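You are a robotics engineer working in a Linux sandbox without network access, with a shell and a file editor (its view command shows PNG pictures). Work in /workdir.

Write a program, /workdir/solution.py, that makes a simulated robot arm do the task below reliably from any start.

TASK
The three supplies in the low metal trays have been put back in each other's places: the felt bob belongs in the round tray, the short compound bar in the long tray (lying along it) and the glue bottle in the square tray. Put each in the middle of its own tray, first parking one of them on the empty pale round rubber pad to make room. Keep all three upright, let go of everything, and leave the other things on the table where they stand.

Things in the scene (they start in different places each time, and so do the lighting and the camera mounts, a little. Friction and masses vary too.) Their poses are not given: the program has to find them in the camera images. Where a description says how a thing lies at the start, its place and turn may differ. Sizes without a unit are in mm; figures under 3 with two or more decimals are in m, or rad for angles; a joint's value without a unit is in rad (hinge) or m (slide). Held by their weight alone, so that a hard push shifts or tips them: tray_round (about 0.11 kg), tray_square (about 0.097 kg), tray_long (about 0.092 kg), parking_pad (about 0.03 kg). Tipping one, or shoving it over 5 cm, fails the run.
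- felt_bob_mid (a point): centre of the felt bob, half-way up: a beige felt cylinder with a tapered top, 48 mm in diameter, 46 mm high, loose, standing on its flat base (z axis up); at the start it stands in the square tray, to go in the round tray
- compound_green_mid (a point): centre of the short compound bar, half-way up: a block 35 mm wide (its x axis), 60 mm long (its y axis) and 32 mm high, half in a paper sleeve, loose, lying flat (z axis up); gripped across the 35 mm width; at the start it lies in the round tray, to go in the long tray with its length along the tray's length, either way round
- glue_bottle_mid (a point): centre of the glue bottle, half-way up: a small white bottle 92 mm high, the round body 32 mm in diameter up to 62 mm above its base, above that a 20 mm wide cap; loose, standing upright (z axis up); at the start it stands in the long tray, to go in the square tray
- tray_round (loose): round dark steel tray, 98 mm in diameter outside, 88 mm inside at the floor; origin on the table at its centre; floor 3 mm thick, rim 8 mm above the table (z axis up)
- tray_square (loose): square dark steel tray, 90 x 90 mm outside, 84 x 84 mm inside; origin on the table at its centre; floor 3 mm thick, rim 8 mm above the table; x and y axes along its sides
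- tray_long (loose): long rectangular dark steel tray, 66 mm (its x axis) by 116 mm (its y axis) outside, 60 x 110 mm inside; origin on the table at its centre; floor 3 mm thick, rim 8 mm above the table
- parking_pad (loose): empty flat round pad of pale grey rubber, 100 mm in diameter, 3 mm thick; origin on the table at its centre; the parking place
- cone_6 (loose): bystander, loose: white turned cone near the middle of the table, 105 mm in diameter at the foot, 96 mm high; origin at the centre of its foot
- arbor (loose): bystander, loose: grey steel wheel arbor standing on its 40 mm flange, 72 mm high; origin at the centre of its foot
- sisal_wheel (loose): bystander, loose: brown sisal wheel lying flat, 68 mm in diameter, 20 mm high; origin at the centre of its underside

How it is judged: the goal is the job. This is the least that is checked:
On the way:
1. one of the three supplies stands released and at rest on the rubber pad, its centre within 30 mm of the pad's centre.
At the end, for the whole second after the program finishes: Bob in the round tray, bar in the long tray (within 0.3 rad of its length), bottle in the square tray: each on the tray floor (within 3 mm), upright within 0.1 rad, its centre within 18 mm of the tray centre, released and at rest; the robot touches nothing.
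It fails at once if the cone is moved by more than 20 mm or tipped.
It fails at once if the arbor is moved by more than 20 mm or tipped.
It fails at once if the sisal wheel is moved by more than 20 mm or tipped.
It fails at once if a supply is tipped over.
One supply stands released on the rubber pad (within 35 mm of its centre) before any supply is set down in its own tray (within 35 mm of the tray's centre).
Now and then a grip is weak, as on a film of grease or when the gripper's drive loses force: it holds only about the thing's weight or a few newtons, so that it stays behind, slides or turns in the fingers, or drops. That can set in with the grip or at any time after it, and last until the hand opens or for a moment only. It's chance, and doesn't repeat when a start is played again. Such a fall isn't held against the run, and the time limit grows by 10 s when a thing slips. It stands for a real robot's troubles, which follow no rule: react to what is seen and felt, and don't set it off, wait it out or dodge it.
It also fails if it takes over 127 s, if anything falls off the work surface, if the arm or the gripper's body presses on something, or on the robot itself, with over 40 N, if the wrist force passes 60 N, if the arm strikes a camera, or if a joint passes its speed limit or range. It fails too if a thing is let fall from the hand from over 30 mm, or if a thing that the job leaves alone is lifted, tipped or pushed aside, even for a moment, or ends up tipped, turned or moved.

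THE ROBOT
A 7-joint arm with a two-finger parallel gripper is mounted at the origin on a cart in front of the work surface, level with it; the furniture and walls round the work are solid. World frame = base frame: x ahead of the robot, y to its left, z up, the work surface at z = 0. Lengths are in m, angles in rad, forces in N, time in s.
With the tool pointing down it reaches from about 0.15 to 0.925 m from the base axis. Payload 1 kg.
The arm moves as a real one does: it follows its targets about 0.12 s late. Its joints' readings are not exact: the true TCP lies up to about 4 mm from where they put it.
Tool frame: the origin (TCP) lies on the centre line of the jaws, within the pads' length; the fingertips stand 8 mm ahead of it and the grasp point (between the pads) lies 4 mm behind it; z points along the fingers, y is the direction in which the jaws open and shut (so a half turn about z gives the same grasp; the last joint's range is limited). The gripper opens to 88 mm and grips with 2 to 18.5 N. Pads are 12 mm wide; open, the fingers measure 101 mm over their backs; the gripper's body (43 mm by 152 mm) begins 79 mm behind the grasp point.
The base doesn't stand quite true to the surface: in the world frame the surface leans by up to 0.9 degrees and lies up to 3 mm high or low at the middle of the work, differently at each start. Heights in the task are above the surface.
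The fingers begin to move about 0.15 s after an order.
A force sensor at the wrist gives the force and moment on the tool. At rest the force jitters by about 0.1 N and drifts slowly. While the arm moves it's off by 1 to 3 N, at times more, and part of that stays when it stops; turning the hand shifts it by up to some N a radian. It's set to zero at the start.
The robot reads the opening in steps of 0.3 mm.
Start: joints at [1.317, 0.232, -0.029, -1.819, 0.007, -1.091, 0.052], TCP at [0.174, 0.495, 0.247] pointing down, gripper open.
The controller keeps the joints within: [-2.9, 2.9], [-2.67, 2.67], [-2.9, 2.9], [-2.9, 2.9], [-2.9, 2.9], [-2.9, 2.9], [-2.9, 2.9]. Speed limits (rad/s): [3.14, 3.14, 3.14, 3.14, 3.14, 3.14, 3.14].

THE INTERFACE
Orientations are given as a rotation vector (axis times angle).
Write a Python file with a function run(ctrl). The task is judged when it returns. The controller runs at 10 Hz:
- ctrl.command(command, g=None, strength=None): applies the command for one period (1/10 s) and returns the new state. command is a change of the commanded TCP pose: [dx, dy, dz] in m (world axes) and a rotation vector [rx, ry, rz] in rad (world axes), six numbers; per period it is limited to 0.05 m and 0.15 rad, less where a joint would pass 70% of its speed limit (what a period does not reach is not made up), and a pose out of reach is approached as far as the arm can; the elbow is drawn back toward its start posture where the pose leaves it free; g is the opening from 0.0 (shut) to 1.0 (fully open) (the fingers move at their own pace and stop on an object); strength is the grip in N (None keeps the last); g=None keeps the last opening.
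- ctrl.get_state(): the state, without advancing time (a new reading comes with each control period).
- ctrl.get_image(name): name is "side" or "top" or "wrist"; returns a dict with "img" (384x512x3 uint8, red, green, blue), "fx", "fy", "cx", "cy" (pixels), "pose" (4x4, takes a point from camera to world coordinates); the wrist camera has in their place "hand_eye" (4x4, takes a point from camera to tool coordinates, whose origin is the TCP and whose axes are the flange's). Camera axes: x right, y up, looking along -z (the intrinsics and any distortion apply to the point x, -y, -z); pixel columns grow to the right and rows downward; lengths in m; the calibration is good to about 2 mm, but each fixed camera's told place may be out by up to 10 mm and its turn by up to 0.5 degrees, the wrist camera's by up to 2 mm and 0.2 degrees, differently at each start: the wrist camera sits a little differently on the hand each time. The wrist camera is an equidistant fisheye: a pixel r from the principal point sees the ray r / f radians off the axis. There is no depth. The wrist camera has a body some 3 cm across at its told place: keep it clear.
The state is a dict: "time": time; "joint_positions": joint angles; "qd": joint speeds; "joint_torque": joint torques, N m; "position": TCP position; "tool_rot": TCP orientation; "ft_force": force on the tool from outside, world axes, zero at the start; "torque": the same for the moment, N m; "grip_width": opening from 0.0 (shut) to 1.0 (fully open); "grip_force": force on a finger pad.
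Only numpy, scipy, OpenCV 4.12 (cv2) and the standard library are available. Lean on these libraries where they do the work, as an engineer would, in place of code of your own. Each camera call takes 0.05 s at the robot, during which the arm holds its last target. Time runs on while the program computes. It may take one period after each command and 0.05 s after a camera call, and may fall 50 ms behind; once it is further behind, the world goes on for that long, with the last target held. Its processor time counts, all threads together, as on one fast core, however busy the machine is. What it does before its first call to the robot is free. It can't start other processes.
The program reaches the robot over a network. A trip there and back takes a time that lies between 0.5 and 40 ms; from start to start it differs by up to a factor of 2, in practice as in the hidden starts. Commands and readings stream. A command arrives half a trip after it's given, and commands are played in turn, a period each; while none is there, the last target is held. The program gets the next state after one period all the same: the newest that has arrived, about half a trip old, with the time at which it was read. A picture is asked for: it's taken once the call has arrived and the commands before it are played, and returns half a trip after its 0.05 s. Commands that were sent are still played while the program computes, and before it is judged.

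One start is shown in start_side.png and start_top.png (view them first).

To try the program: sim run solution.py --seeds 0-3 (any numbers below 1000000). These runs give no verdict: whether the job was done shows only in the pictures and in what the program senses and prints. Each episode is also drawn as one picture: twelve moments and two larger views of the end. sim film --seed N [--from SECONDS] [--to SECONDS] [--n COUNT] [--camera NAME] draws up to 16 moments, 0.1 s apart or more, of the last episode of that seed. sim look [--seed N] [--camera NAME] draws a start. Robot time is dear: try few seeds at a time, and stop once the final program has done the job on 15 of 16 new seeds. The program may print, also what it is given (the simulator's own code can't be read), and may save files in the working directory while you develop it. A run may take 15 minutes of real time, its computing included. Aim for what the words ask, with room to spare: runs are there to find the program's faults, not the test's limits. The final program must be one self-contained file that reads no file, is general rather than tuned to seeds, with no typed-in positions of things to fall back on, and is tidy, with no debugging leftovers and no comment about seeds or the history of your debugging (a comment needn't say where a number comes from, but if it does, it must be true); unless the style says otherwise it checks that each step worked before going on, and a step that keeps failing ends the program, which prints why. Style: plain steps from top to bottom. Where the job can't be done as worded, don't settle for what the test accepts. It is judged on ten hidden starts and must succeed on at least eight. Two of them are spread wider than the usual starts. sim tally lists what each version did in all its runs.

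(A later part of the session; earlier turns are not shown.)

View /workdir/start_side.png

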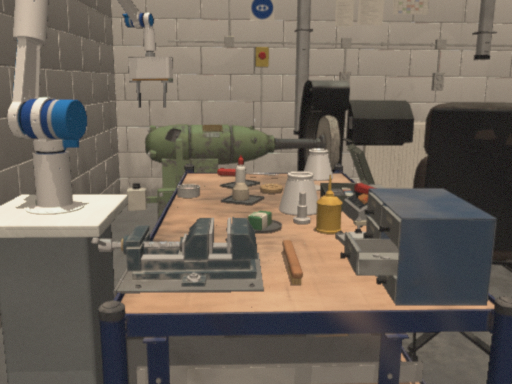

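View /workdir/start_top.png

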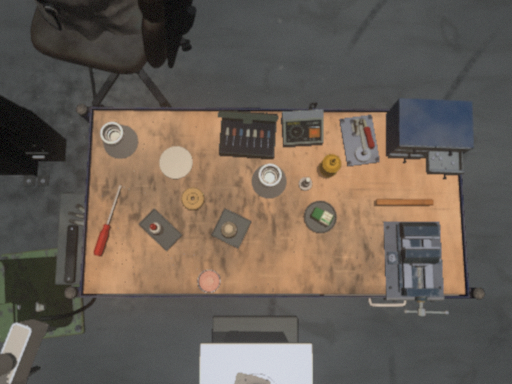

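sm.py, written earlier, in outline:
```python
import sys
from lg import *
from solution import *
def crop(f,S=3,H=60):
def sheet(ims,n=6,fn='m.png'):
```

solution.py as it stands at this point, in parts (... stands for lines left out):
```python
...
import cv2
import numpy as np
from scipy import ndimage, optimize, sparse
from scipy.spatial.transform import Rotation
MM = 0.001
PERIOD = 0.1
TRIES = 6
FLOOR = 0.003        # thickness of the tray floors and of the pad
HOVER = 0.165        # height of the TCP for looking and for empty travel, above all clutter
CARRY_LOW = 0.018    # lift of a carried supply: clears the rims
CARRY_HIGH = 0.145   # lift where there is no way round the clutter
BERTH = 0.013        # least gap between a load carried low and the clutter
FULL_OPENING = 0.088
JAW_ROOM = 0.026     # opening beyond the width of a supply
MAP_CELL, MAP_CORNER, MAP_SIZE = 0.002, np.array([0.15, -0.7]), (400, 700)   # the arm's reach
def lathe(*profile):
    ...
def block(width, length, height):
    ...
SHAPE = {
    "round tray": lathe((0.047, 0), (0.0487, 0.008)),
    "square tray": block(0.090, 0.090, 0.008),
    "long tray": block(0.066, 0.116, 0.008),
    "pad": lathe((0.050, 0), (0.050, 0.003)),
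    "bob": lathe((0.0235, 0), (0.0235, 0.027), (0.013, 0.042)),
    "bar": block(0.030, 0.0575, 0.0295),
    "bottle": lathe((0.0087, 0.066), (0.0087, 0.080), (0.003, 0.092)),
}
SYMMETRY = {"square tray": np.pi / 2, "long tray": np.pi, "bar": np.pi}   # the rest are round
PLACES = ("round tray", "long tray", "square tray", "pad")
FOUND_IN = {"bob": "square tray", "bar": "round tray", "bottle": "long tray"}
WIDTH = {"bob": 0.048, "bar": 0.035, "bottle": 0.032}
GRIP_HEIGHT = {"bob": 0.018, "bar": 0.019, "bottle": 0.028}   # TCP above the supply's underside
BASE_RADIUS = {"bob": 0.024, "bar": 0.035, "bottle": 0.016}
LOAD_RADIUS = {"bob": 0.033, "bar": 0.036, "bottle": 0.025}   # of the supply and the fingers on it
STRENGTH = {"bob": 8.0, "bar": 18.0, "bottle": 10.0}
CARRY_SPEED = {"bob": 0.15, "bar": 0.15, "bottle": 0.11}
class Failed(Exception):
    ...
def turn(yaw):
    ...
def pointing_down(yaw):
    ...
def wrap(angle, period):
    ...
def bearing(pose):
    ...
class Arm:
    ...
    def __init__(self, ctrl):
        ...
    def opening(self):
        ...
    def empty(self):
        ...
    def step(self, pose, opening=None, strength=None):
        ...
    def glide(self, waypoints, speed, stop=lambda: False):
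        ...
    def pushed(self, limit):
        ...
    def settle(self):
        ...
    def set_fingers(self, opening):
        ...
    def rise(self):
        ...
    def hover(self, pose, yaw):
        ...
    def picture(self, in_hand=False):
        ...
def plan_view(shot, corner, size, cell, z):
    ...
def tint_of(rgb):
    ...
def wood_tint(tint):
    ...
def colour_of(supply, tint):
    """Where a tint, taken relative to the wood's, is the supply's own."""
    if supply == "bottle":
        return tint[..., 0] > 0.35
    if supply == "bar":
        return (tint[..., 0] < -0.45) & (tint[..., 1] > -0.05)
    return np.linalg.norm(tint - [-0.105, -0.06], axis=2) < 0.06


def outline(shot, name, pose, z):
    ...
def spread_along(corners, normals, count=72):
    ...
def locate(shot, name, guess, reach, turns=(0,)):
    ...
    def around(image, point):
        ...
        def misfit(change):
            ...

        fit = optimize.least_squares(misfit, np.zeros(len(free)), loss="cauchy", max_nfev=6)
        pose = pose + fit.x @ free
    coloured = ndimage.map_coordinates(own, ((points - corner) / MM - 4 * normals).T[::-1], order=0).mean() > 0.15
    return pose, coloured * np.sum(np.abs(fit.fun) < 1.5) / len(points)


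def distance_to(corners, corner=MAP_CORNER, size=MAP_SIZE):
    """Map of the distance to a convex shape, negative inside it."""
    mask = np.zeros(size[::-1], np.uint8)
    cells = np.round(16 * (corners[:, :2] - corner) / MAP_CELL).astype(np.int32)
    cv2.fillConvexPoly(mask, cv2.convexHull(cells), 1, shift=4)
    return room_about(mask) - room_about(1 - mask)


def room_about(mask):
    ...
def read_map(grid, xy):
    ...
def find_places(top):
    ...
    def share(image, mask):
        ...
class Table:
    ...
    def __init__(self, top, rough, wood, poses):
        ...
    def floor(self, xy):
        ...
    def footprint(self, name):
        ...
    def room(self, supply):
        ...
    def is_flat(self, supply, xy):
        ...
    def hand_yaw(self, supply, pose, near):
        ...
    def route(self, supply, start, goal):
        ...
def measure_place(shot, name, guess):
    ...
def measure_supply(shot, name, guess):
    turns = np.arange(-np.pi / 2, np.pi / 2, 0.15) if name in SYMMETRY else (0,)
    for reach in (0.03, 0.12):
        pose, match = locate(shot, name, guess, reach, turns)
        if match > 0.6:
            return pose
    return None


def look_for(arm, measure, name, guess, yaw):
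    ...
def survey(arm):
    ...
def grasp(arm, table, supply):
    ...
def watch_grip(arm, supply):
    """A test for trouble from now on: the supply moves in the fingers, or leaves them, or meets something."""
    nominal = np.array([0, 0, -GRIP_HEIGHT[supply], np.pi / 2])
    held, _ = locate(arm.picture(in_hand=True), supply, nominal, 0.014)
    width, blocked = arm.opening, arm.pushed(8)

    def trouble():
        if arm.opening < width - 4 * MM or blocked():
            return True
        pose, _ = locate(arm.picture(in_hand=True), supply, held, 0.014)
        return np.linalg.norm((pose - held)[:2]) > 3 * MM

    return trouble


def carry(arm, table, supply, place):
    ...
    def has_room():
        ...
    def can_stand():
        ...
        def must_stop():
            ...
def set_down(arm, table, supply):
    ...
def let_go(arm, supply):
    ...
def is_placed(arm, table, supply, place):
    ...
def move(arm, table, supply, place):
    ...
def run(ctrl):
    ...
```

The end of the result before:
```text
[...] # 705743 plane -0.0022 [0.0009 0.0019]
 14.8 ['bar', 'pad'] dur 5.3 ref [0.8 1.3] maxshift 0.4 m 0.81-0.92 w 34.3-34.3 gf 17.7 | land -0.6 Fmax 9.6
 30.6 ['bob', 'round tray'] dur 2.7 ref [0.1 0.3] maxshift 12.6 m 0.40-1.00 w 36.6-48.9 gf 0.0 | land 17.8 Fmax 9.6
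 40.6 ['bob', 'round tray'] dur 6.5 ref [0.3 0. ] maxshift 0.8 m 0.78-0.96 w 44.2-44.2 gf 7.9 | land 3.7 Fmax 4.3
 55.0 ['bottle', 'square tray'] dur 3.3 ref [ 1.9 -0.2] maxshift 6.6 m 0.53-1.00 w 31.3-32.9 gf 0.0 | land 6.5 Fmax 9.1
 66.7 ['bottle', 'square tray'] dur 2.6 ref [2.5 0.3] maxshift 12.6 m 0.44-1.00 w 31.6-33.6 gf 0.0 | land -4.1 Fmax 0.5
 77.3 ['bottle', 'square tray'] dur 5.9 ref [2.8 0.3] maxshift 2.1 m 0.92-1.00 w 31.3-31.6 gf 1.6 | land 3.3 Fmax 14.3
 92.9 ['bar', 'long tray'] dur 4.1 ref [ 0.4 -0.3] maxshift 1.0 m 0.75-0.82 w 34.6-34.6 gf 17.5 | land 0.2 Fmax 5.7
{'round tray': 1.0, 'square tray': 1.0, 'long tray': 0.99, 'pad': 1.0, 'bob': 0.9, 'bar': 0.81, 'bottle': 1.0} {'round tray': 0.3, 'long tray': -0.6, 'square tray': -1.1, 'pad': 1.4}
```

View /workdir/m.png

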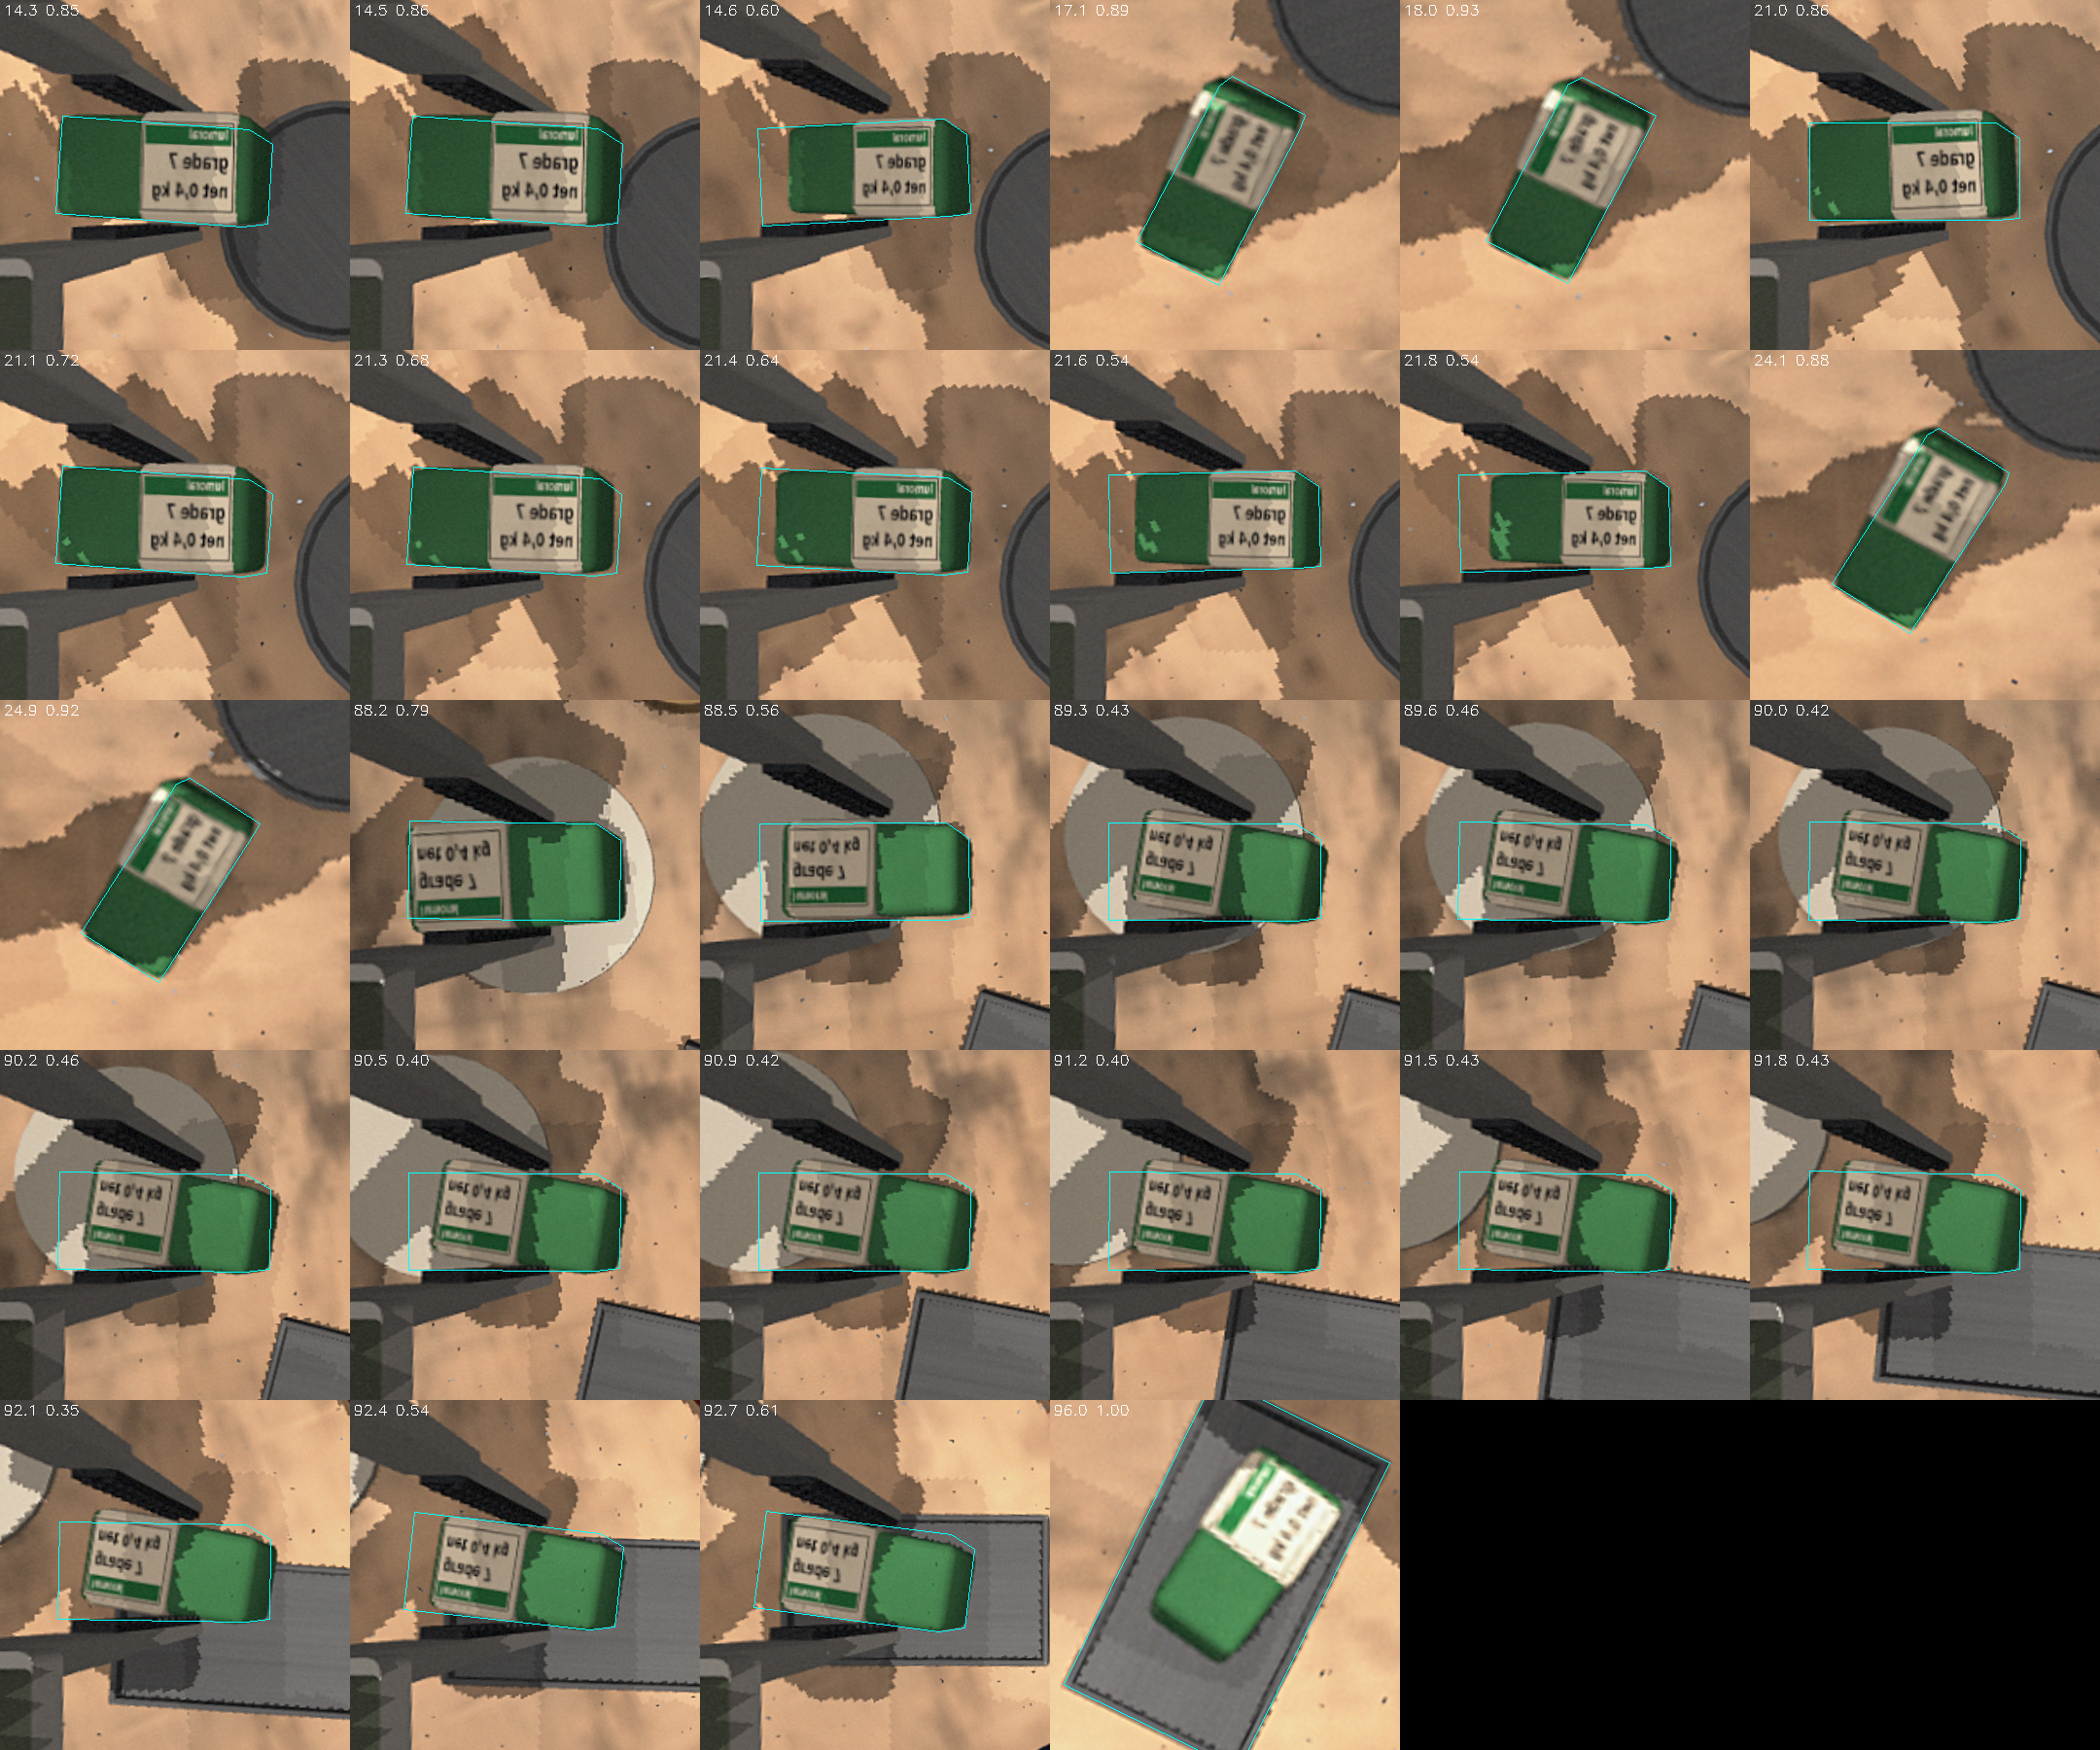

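```bash
cd /workdir; cat > t8.py <<'E'
from sm import *
import glob,time
def cen(shot,supply):
    z=SHAPE[supply][:,2].mean()-GRIP_HEIGHT[supply]
    tint=tint_of(cv2.GaussianBlur(plan_view(shot,(-.06,-.03),(120,60),MM,z),(0,0),1))-wood_tint(tint_of(shot['img'][::4,::4]))
    own=ndimage.binary_opening(colour_of(supply,tint),np.ones((5,5)))
    return np.array(ndimage.center_of_mass(own)) if own.any() else np.array([99,99.]),own
ims=[]
for tag in sorted(x[3:9] for x in glob.glob('d/r*.pkl')):
    L=load(tag);cur=None;out=[]
    for f in L['fits']:
        if f[4]<.02:
            c,own=cen(f[1],f[2])
            if f[3][0]==0 and f[3][1]==0: ref=c;out.append((f[2],f[0],[]))
            out[-1][2].append(np.linalg.norm(c-ref))
            if f[2]=='bob' and len(out[-1][2])%9==1: ims.append(cv2.cvtColor(own.astype('u1')*255,cv2.COLOR_GRAY2BGR))
    for n,t,d in out:
        d=np.array(d);print(tag,n,round(t,1),'max',d.max().round(1),d.round(1)[-9:] if d.max()>1 else '')
sheet(ims,10)
E
python3 t8.py
```

View /workdir/m.png

```text
120282 bar 14.6 max 3.8 [1.7 1.7 1.7 1.6 1.2 1.6 1.6 1.6 1.7]
120282 bob 30.4 max 4.6 [4.5 4.3 4.6 4.4 4.3 4.3 4.1 4.  4.1]
120282 bottle 46.0 max 0.4 
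120282 bar 61.9 max 1.1 [0.2 0.3 0.2 0.1 0.4 0.5 1.1 0.7 1.1]
135115 bar 12.8 max 12.9 [ 0.3  1.   1.1  1.   0.8  1.   0.8  0.6 12.9]
135115 bar 21.0 max 8.3 [0.  0.5 1.7 4.2 7.4 8.3]
135115 bar 27.9 max 1.8 [0.1 0.1 0.2 0.2 0.3 0.  0.1 1.8 1.8]
135115 bob 43.2 max 11.3 [ 0.   0.1  0.2  0.3  0.2  0.2  0.4  0.5 11.3]
135115 bob 52.1 max 0.7 
135115 bottle 64.7 max 9.3 [0.  0.1 0.1 0.1 0.  0.1 0.1 0.1 9.3]
135115 bottle 73.5 max 0.2 
135115 bar 87.2 max 6.8 [0.1 0.  0.1 0.2 0.2 0.2 0.2 0.2 6.8]
135115 bar 89.2 max 0.9 
135115 bar 100.3 max 0.1 
166217 bar 14.0 max 12.0 [ 0.6  0.5  0.5  0.5  0.6  0.4  0.5  0.4 12. ]
166217 bar 16.3 max 0.0 
166217 bar 22.2 max 0.4 
166217 bob 37.4 max 9.8 [0.  0.1 0.1 0.2 0.3 0.3 0.3 0.3 9.8]
166217 bob 46.5 max 0.9 
166217 bottle 58.0 max 12.7 [ 1.   1.1  1.   1.   1.   1.1  1.   1.  12.7]
166217 bottle 66.6 max 1.1 [1.  0.9 1.  0.9 0.9 1.  1.  1.1 1.1]
166217 bar 80.5 max 8.4 [0.2 0.1 0.2 0.  0.2 0.  0.2 0.  8.4]
166217 bar 87.8 max 0.4 
305620 bar 13.0 max 0.9 
305620 bob 25.9 max 0.6 
305620 bottle 36.8 max 2.0 [2.  1.7 1.7 1.6 1.7 1.9 1.9 1.6 1.9]
305620 bar 54.0 max 0.6 
500905 bar 14.1 max 0.4 
500905 bob 28.6 max 8.7 [0.  0.1 0.2 0.3 0.3 0.3 0.3 0.4 8.7]
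500905 bob 30.4 max 0.3 
500905 bob 40.2 max 0.7 
500905 bottle 51.3 max 7.6 [0.  0.  0.1 0.1 0.1 0.1 0.1 0.1 7.6]
500905 bottle 53.1 max 1.2 [0.  0.  0.  0.  0.  0.  1.1 1.2 1.2]
500905 bottle 62.7 max 15.3 [ 0.1  0.1  0.   0.   0.   0.1  0.1  0.1 15.3]
500905 bottle 65.3 max 0.0 
658457 bar 14.2 max 0.6 
658457 bob 30.5 max 0.6 
658457 bottle 41.8 max 0.2 
658457 bar 57.1 max 0.8 
695171 bar 13.6 max 3.0 [1.5 1.6 2.1 1.9 1.4 1.5 1.2 2.1 1.3]
695171 bob 28.9 max 0.4 
695171 bottle 41.3 max 0.4 
695171 bar 57.9 max 2.8 [2.  1.8 1.9 1.2 1.4 1.4 1.7 1.5 1.4]
705743 bar 14.8 max 1.0 
705743 bob 30.6 max 11.0 [ 0.1  0.1  0.1  0.1  0.2  0.2  0.2  3.  11. ]
705743 bob 32.7 max 1.7 [0.  0.1 0.5 1.7]
705743 bob 40.6 max 0.4 
705743 bottle 55.0 max 5.5 [0.3 0.3 0.3 0.3 0.3 0.3 0.3 0.3 5.5]
705743 bottle 56.8 max 0.4 
705743 bottle 66.7 max 10.0 [ 0.1  0.1  0.2  0.1  0.2  0.1  0.1  0.  10. ]
705743 bottle 77.3 max 2.0 [1.8 2.  2.  2.  2.  2.  1.8 2.  1.8]
705743 bar 92.9 max 0.6 
729775 bar 12.8 max 0.6 
729775 bob 26.8 max 0.2 
729775 bottle 37.3 max 0.3 
729775 bar 53.9 max 0.4 
802702 bar 13.5 max 1.0 
802702 bob 29.2 max 5.4 [0.  5.4]
802702 bob 36.0 max 1.5 [1.  1.5 1.3 1.3 1.2 1.1 0.8 0.7 0.5]
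802702 bottle 48.1 max 0.4 
802702 bar 65.6 max 0.6 
936470 bar 14.4 max 1.1 [0.9 0.9 0.7 0.7 0.6 0.6 0.7 0.5 0.5]
936470 bob 27.0 max 1.8 [0.4 0.3 0.3 0.3 0.5 0.7 1.8 0.8 0.7]
936470 bottle 42.8 max 0.6 
936470 bar 57.1 max 1.3 [1.2 1.2 1.1 1.1 1.1 0.9 0.9 1.  1. ]
```

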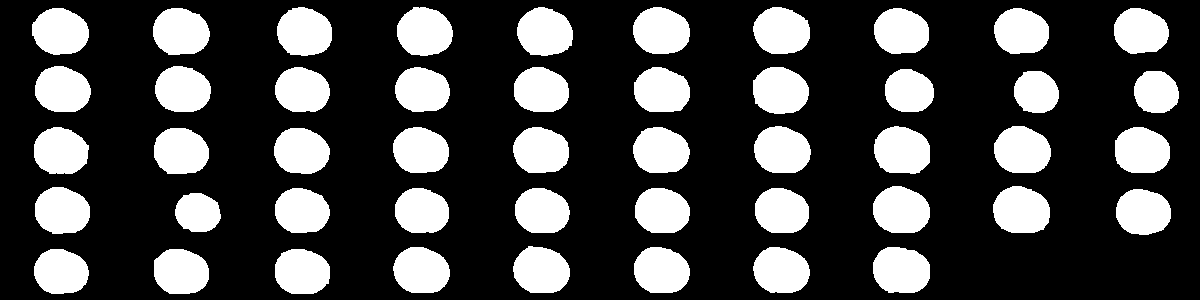

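```bash
cd /workdir; cat > t8.py <<'E'
from sm import *
import glob,time
def cen(shot,supply):
    z=SHAPE[supply][:,2].mean()-GRIP_HEIGHT[supply]
    tint=tint_of(cv2.GaussianBlur(plan_view(shot,(-.06,-.03),(120,60),MM,z),(0,0),1))-wood_tint(tint_of(shot['img'][::4,::4]))
    own=colour_of(supply,tint).astype('f4')
    W=[own,cv2.GaussianBlur(own,(0,0),4)**4,cv2.distanceTransform(own.astype('u1'),cv2.DIST_L2,3)]
    return np.array([ndimage.center_of_mass(w+1e-9) for w in W])
R={}
for tag in sorted(x[3:9] for x in glob.glob('d/r*.pkl')):
    L=load(tag);cur=None;out=[]
    for f in L['fits']:
        if f[4]<.02:
            c=cen(f[1],f[2])
            if f[3][0]==0 and f[3][1]==0: ref=c;out.append((f[2],f[0],[]))
            out[-1][2].append(np.linalg.norm(c-ref,axis=1))
    for n,t,d in out: R.setdefault(n,[]).append(np.max(d,0))
np.set_printoptions(precision=1)
for n in R: print(n);print(np.sort(R[n],0).T)
E
python3 t8.py
```

```text
bar
[[ 0.   0.1  0.3  0.4  0.4  0.5  0.6  0.7  0.7  0.8  0.8  0.9  0.9  1.   1.   1.   1.   1.1  1.2  1.7  1.8  2.5  2.7  7.2  8.5  8.8 11.2 12.4]
 [ 0.   0.1  0.3  0.4  0.4  0.5  0.5  0.6  0.6  0.6  0.7  0.8  0.8  0.9  1.2  1.3  1.3  1.3  1.4  2.   2.   2.1  3.3  6.9  8.1  8.4 13.3 14.4]
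 [ 0.   0.1  0.4  0.4  0.4  0.5  0.5  0.6  0.6  0.7  0.7  0.7  0.8  0.9  1.   1.1  1.1  1.1  1.4  2.   2.   2.1  3.3  6.8  8.2  9.2 13.5 14.7]]
bob
[[ 0.5  0.5  0.6  0.7  1.1  1.3  1.4  1.4  2.1  2.5  2.8  4.6  4.7  5.   9.1  9.2  9.3  9.8]
 [ 0.2  0.4  0.5  0.6  0.6  0.6  0.8  0.8  1.   1.1  1.6  1.7  4.9  5.4  8.7  9.9 11.  11.3]
 [ 0.2  0.4  0.4  0.5  0.5  0.6  0.6  0.9  1.   1.2  1.4  1.9  4.6  5.3  8.7  9.7 10.7 11.1]]
bottle
[[ 0.   0.2  0.3  0.3  0.3  0.4  0.4  0.4  0.5  1.1  1.2  2.1  2.1  5.4  6.8  8.9  9.9 12.7 15.5]
 [ 0.   0.2  0.3  0.3  0.3  0.4  0.5  0.5  0.5  1.1  1.2  2.   2.1  5.3  7.   9.   9.6 12.3 15.2]
 [ 0.   0.2  0.3  0.3  0.3  0.4  0.5  0.5  0.5  1.1  1.2  2.   2.   5.3  7.   8.9  9.7 12.3 15.2]]
```

```bash
cd /workdir; cat > t9.py <<'E'
from sm import *
ims=[]
for tag,t0,t1 in (('120282',14.5,18),('695171',13.5,18.6),('695171',57.8,66),('135115',27.8,34)):
    F=[f for f in load(tag)['fits'] if f[4]<.02 and t0<f[0]<t1]
    for i in np.linspace(0,len(F)-1,8).astype(int):
        shot=F[i][1];z=SHAPE['bar'][:,2].mean()-GRIP_HEIGHT['bar']
        rgb=plan_view(shot,(-.06,-.03),(120,60),MM,z)
        tint=tint_of(cv2.GaussianBlur(rgb,(0,0),1))-wood_tint(tint_of(shot['img'][::4,::4]))
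        own=colour_of('bar',tint)
        ims.append(cv2.resize(np.vstack([rgb[...,::-1],np.dstack([own*255]*3).astype('u1')]),None,fx=2,fy=2))
    print(np.median(tint[own],0))
sheet(ims,8)
E
python3 t9.py
```

View /workdir/m.png

```text
[-0.7223  0.2132]
[-0.6839  0.1854]
[-0.6928  0.1799]
[-0.7888  0.2322]
```

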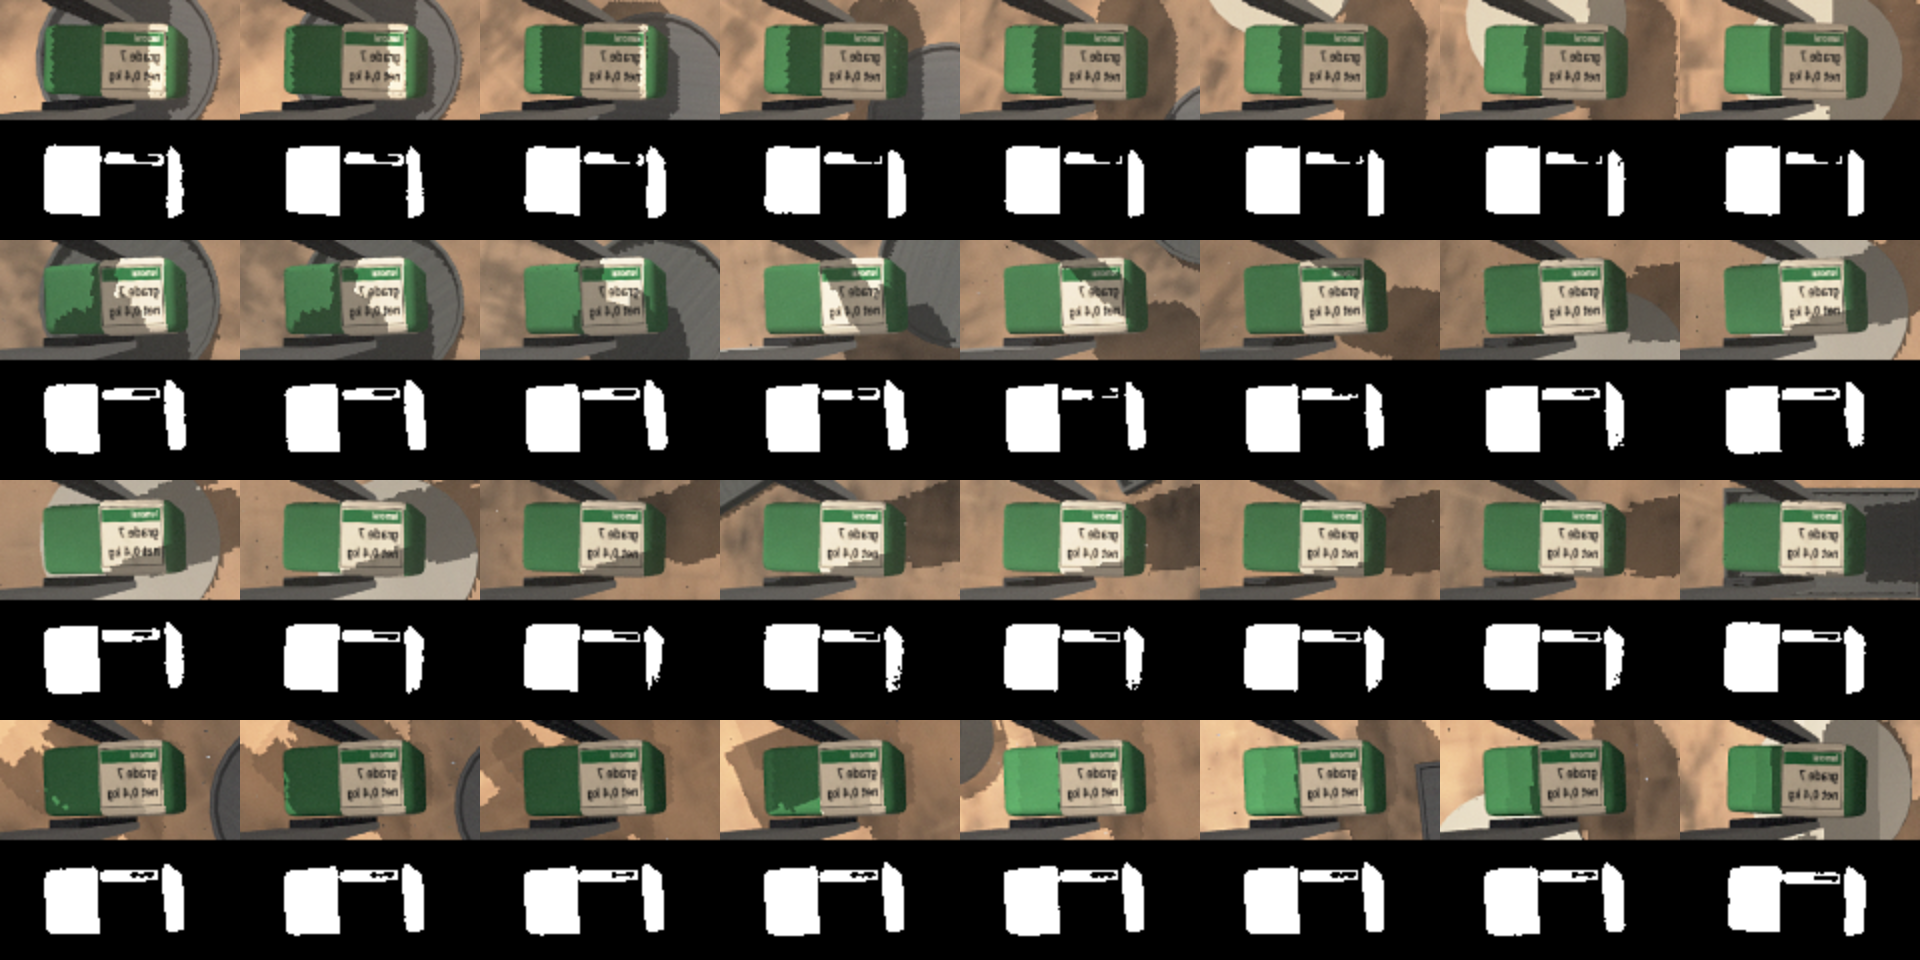

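```bash
cd /workdir; python3 - <<'E'
s=open('solution.py').read()
def rep(a,b):
    global s
    assert s.count(a)==1,a
    s=s.replace(a,b)
rep("(tint[..., 1] > -0.05)","(tint[..., 1] > -0.1)")
rep('''def distance_to(''','''def spot_in_hand(shot, supply):
    """Middle of the largest patch of the supply's colour between the fingers; NaN if there is none."""
    rgb = plan_view(shot, (-0.06, -0.03), (120, 60), MM, SHAPE[supply][:, 2].mean() - GRIP_HEIGHT[supply])
    own = colour_of(supply, tint_of(cv2.GaussianBlur(rgb, (0, 0), 1)) - wood_tint(tint_of(shot["img"][::4, ::4])))
    solid = ndimage.binary_opening(own, np.ones((8, 8))).astype(np.uint8)
    count, _, stats, middles = cv2.connectedComponentsWithStats(solid)
    return MM * middles[1 + stats[1:, cv2.CC_STAT_AREA].argmax()] if count > 1 else np.full(2, np.nan)


def distance_to(''')
rep('''    nominal = np.array([0, 0, -GRIP_HEIGHT[supply], np.pi / 2])
    held, _ = locate(arm.picture(in_hand=True), supply, nominal, 0.014)
''','''    held = spot_in_hand(arm.picture(in_hand=True), supply)
''')
rep('''        pose, _ = locate(arm.picture(in_hand=True), supply, held, 0.014)
        return np.linalg.norm((pose - held)[:2]) > 3 * MM
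''','''        return not np.linalg.norm(spot_in_hand(arm.picture(in_hand=True), supply) - held) < 3 * MM
''')
rep('''        if match > 0.6:
            return pose
''','''        if match > LEAST_MATCH[name]:
            return pose
''')
rep('''WIDTH = {''','''LEAST_MATCH = {"bob": 0.75, "bar": 0.6, "bottle": 0.87}   # share of the outline seen when it stands upright
WIDTH = {''')
open('solution.py','w').write(s)
E
cat > t8.py <<'E'
from sm import *
import glob,time
R={};M={}
for tag in sorted(x[3:9] for x in glob.glob('d/r*.pkl')):
    L=load(tag);cur=None;out=[]
    for f in L['fits']:
        if f[4]<.02:
            t=time.process_time();c=spot_in_hand(f[1],f[2]);dt=time.process_time()-t
            if f[3][0]==0 and f[3][1]==0: ref=c;out.append((f[2],f[0],[]))
            out[-1][2].append(1000*np.linalg.norm(c-ref))
        elif f[2] in WIDTH: M.setdefault(f[2],[]).append((round(float(locate(*f[1:6])[1]),2),tag,round(f[0],1)))
    for n,t,d in out: R.setdefault(n,[]).append(np.max(d,0))
np.set_printoptions(precision=1)
for n in R: print(n,np.sort(R[n],0).T);print(sorted(M[n])[:14])
print(dt)
E
python3 t8.py; sed -n 1,75p solution.py
```

```text
bar [ 0.   0.2  0.2  0.3  0.4  0.4  0.4  0.4  0.5  0.5  0.6  0.6  0.6  0.6  0.6  0.6  0.7  0.7  0.7  0.8  1.5  1.6  1.7  6.7  8.  10.  10.9 11.1]
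[(0.64, '500905', 23.0), (0.71, '166217', 77.4), (0.71, '166217', 84.8), (0.72, '166217', 84.1), (0.74, '658457', 6.7), (0.74, '695171', 22.8), (0.74, '729775', 49.8), (0.75, '166217', 95.3), (0.75, '500905', 6.1), (0.75, '658457', 11.0), (0.75, '936470', 53.8), (0.75, '936470', 72.2), (0.76, '120282', 21.9), (0.76, '120282', 21.9)]
bob [ 0.2  0.3  0.4  0.5  0.5  0.6  0.7  0.7  0.8  0.9  1.6  1.6  4.6  5.5  8.7  9.9 11.  11.4]
[(0.89, '500905', 37.3), (0.9, '705743', 37.7), (0.92, '500905', 36.2), (0.92, '705743', 36.5), (0.93, '802702', 32.1), (0.93, '802702', 33.1), (0.96, '166217', 43.5), (0.99, '135115', 48.2), (0.99, '166217', 42.4), (1.0, '120282', 8.8), (1.0, '120282', 27.4), (1.0, '120282', 41.0), (1.0, '135115', 6.0), (1.0, '135115', 40.3)]
bottle [ 0.2  0.3  0.4  0.4  0.5  0.7  0.9  1.   1.1  1.1  1.8  2.2  5.5  7.2  9.   9.1 11.5 14.1  nan]
[(0.0, '500905', 70.9), (0.65, '500905', 72.1), (0.68, '500905', 78.3), (0.74, '500905', 70.9), (0.79, '500905', 77.7), (0.79, '500905', 88.7), (0.81, '500905', 94.4), (0.82, '500905', 83.8), (0.89, '500905', 83.2), (0.89, '500905', 89.3), (1.0, '120282', 6.7), (1.0, '120282', 43.1), (1.0, '120282', 53.2), (1.0, '135115', 2.8)]
0.0028546110000000624
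"""Put three swapped supplies back in their own trays, parking the bar on the pad first.

The top camera finds the trays, the pad and the clutter; the wrist camera measures them closely.
Supplies are carried low and round the clutter, so that one that slips lands on its feet.
A pose is [x, y, z, yaw] in metres and radians; a thing's z is that of its underside.
"""
import cv2
import numpy as np
from scipy import ndimage, optimize, sparse
from scipy.spatial.transform import Rotation

MM = 0.001
PERIOD = 0.1
TRIES = 6

FLOOR = 0.003        # thickness of the tray floors and of the pad
HOVER = 0.165        # height of the TCP for looking and for empty travel, above all clutter
CARRY_LOW = 0.018    # lift of a carried supply: clears the rims
CARRY_HIGH = 0.145   # lift where there is no way round the clutter
BERTH = 0.013        # least gap between a load carried low and the clutter
FULL_OPENING = 0.088
JAW_ROOM = 0.026     # opening beyond the width of a supply

MAP_CELL, MAP_CORNER, MAP_SIZE = 0.002, np.array([0.15, -0.7]), (400, 700)   # the arm's reach


def lathe(*profile):
    """Points on a turned body with the given (radius, height) profile."""
    angle = np.linspace(0, 2 * np.pi, 36, endpoint=False)
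    return np.vstack([np.c_[r * np.cos(angle), r * np.sin(angle), z + 0 * angle] for r, z in profile])


def block(width, length, height):
    return np.array([[x * width / 2, y * length / 2, z] for x in (-1, 1) for y in (-1, 1) for z in (0, height)])


# Convex shapes as the cameras see them. The bar is known by its green core, the bottle by its red cap.
SHAPE = {
    "round tray": lathe((0.047, 0), (0.0487, 0.008)),
    "square tray": block(0.090, 0.090, 0.008),
    "long tray": block(0.066, 0.116, 0.008),
    "pad": lathe((0.050, 0), (0.050, 0.003)),
    "bob": lathe((0.0235, 0), (0.0235, 0.027), (0.013, 0.042)),
    "bar": block(0.030, 0.0575, 0.0295),
    "bottle": lathe((0.0087, 0.066), (0.0087, 0.080), (0.003, 0.092)),
}
SYMMETRY = {"square tray": np.pi / 2, "long tray": np.pi, "bar": np.pi}   # the rest are round
PLACES = ("round tray", "long tray", "square tray", "pad")
FOUND_IN = {"bob": "square tray", "bar": "round tray", "bottle": "long tray"}
LEAST_MATCH = {"bob": 0.75, "bar": 0.6, "bottle": 0.87}   # share of the outline seen when it stands upright
WIDTH = {"bob": 0.048, "bar": 0.035, "bottle": 0.032}
GRIP_HEIGHT = {"bob": 0.018, "bar": 0.019, "bottle": 0.028}   # TCP above the supply's underside
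BASE_RADIUS = {"bob": 0.024, "bar": 0.035, "bottle": 0.016}
LOAD_RADIUS = {"bob": 0.033, "bar": 0.036, "bottle": 0.025}   # of the supply and the fingers on it
STRENGTH = {"bob": 8.0, "bar": 18.0, "bottle": 10.0}
CARRY_SPEED = {"bob": 0.15, "bar": 0.15, "bottle": 0.11}


class Failed(Exception):
    """A step did not work and the job cannot go on."""


def turn(yaw):
    return Rotation.from_euler("z", yaw)


def pointing_down(yaw):
    return Rotation.from_euler("xz", [np.pi, yaw])


def wrap(angle, period):
    return (angle + period / 2) % period - period / 2


def bearing(pose):
```

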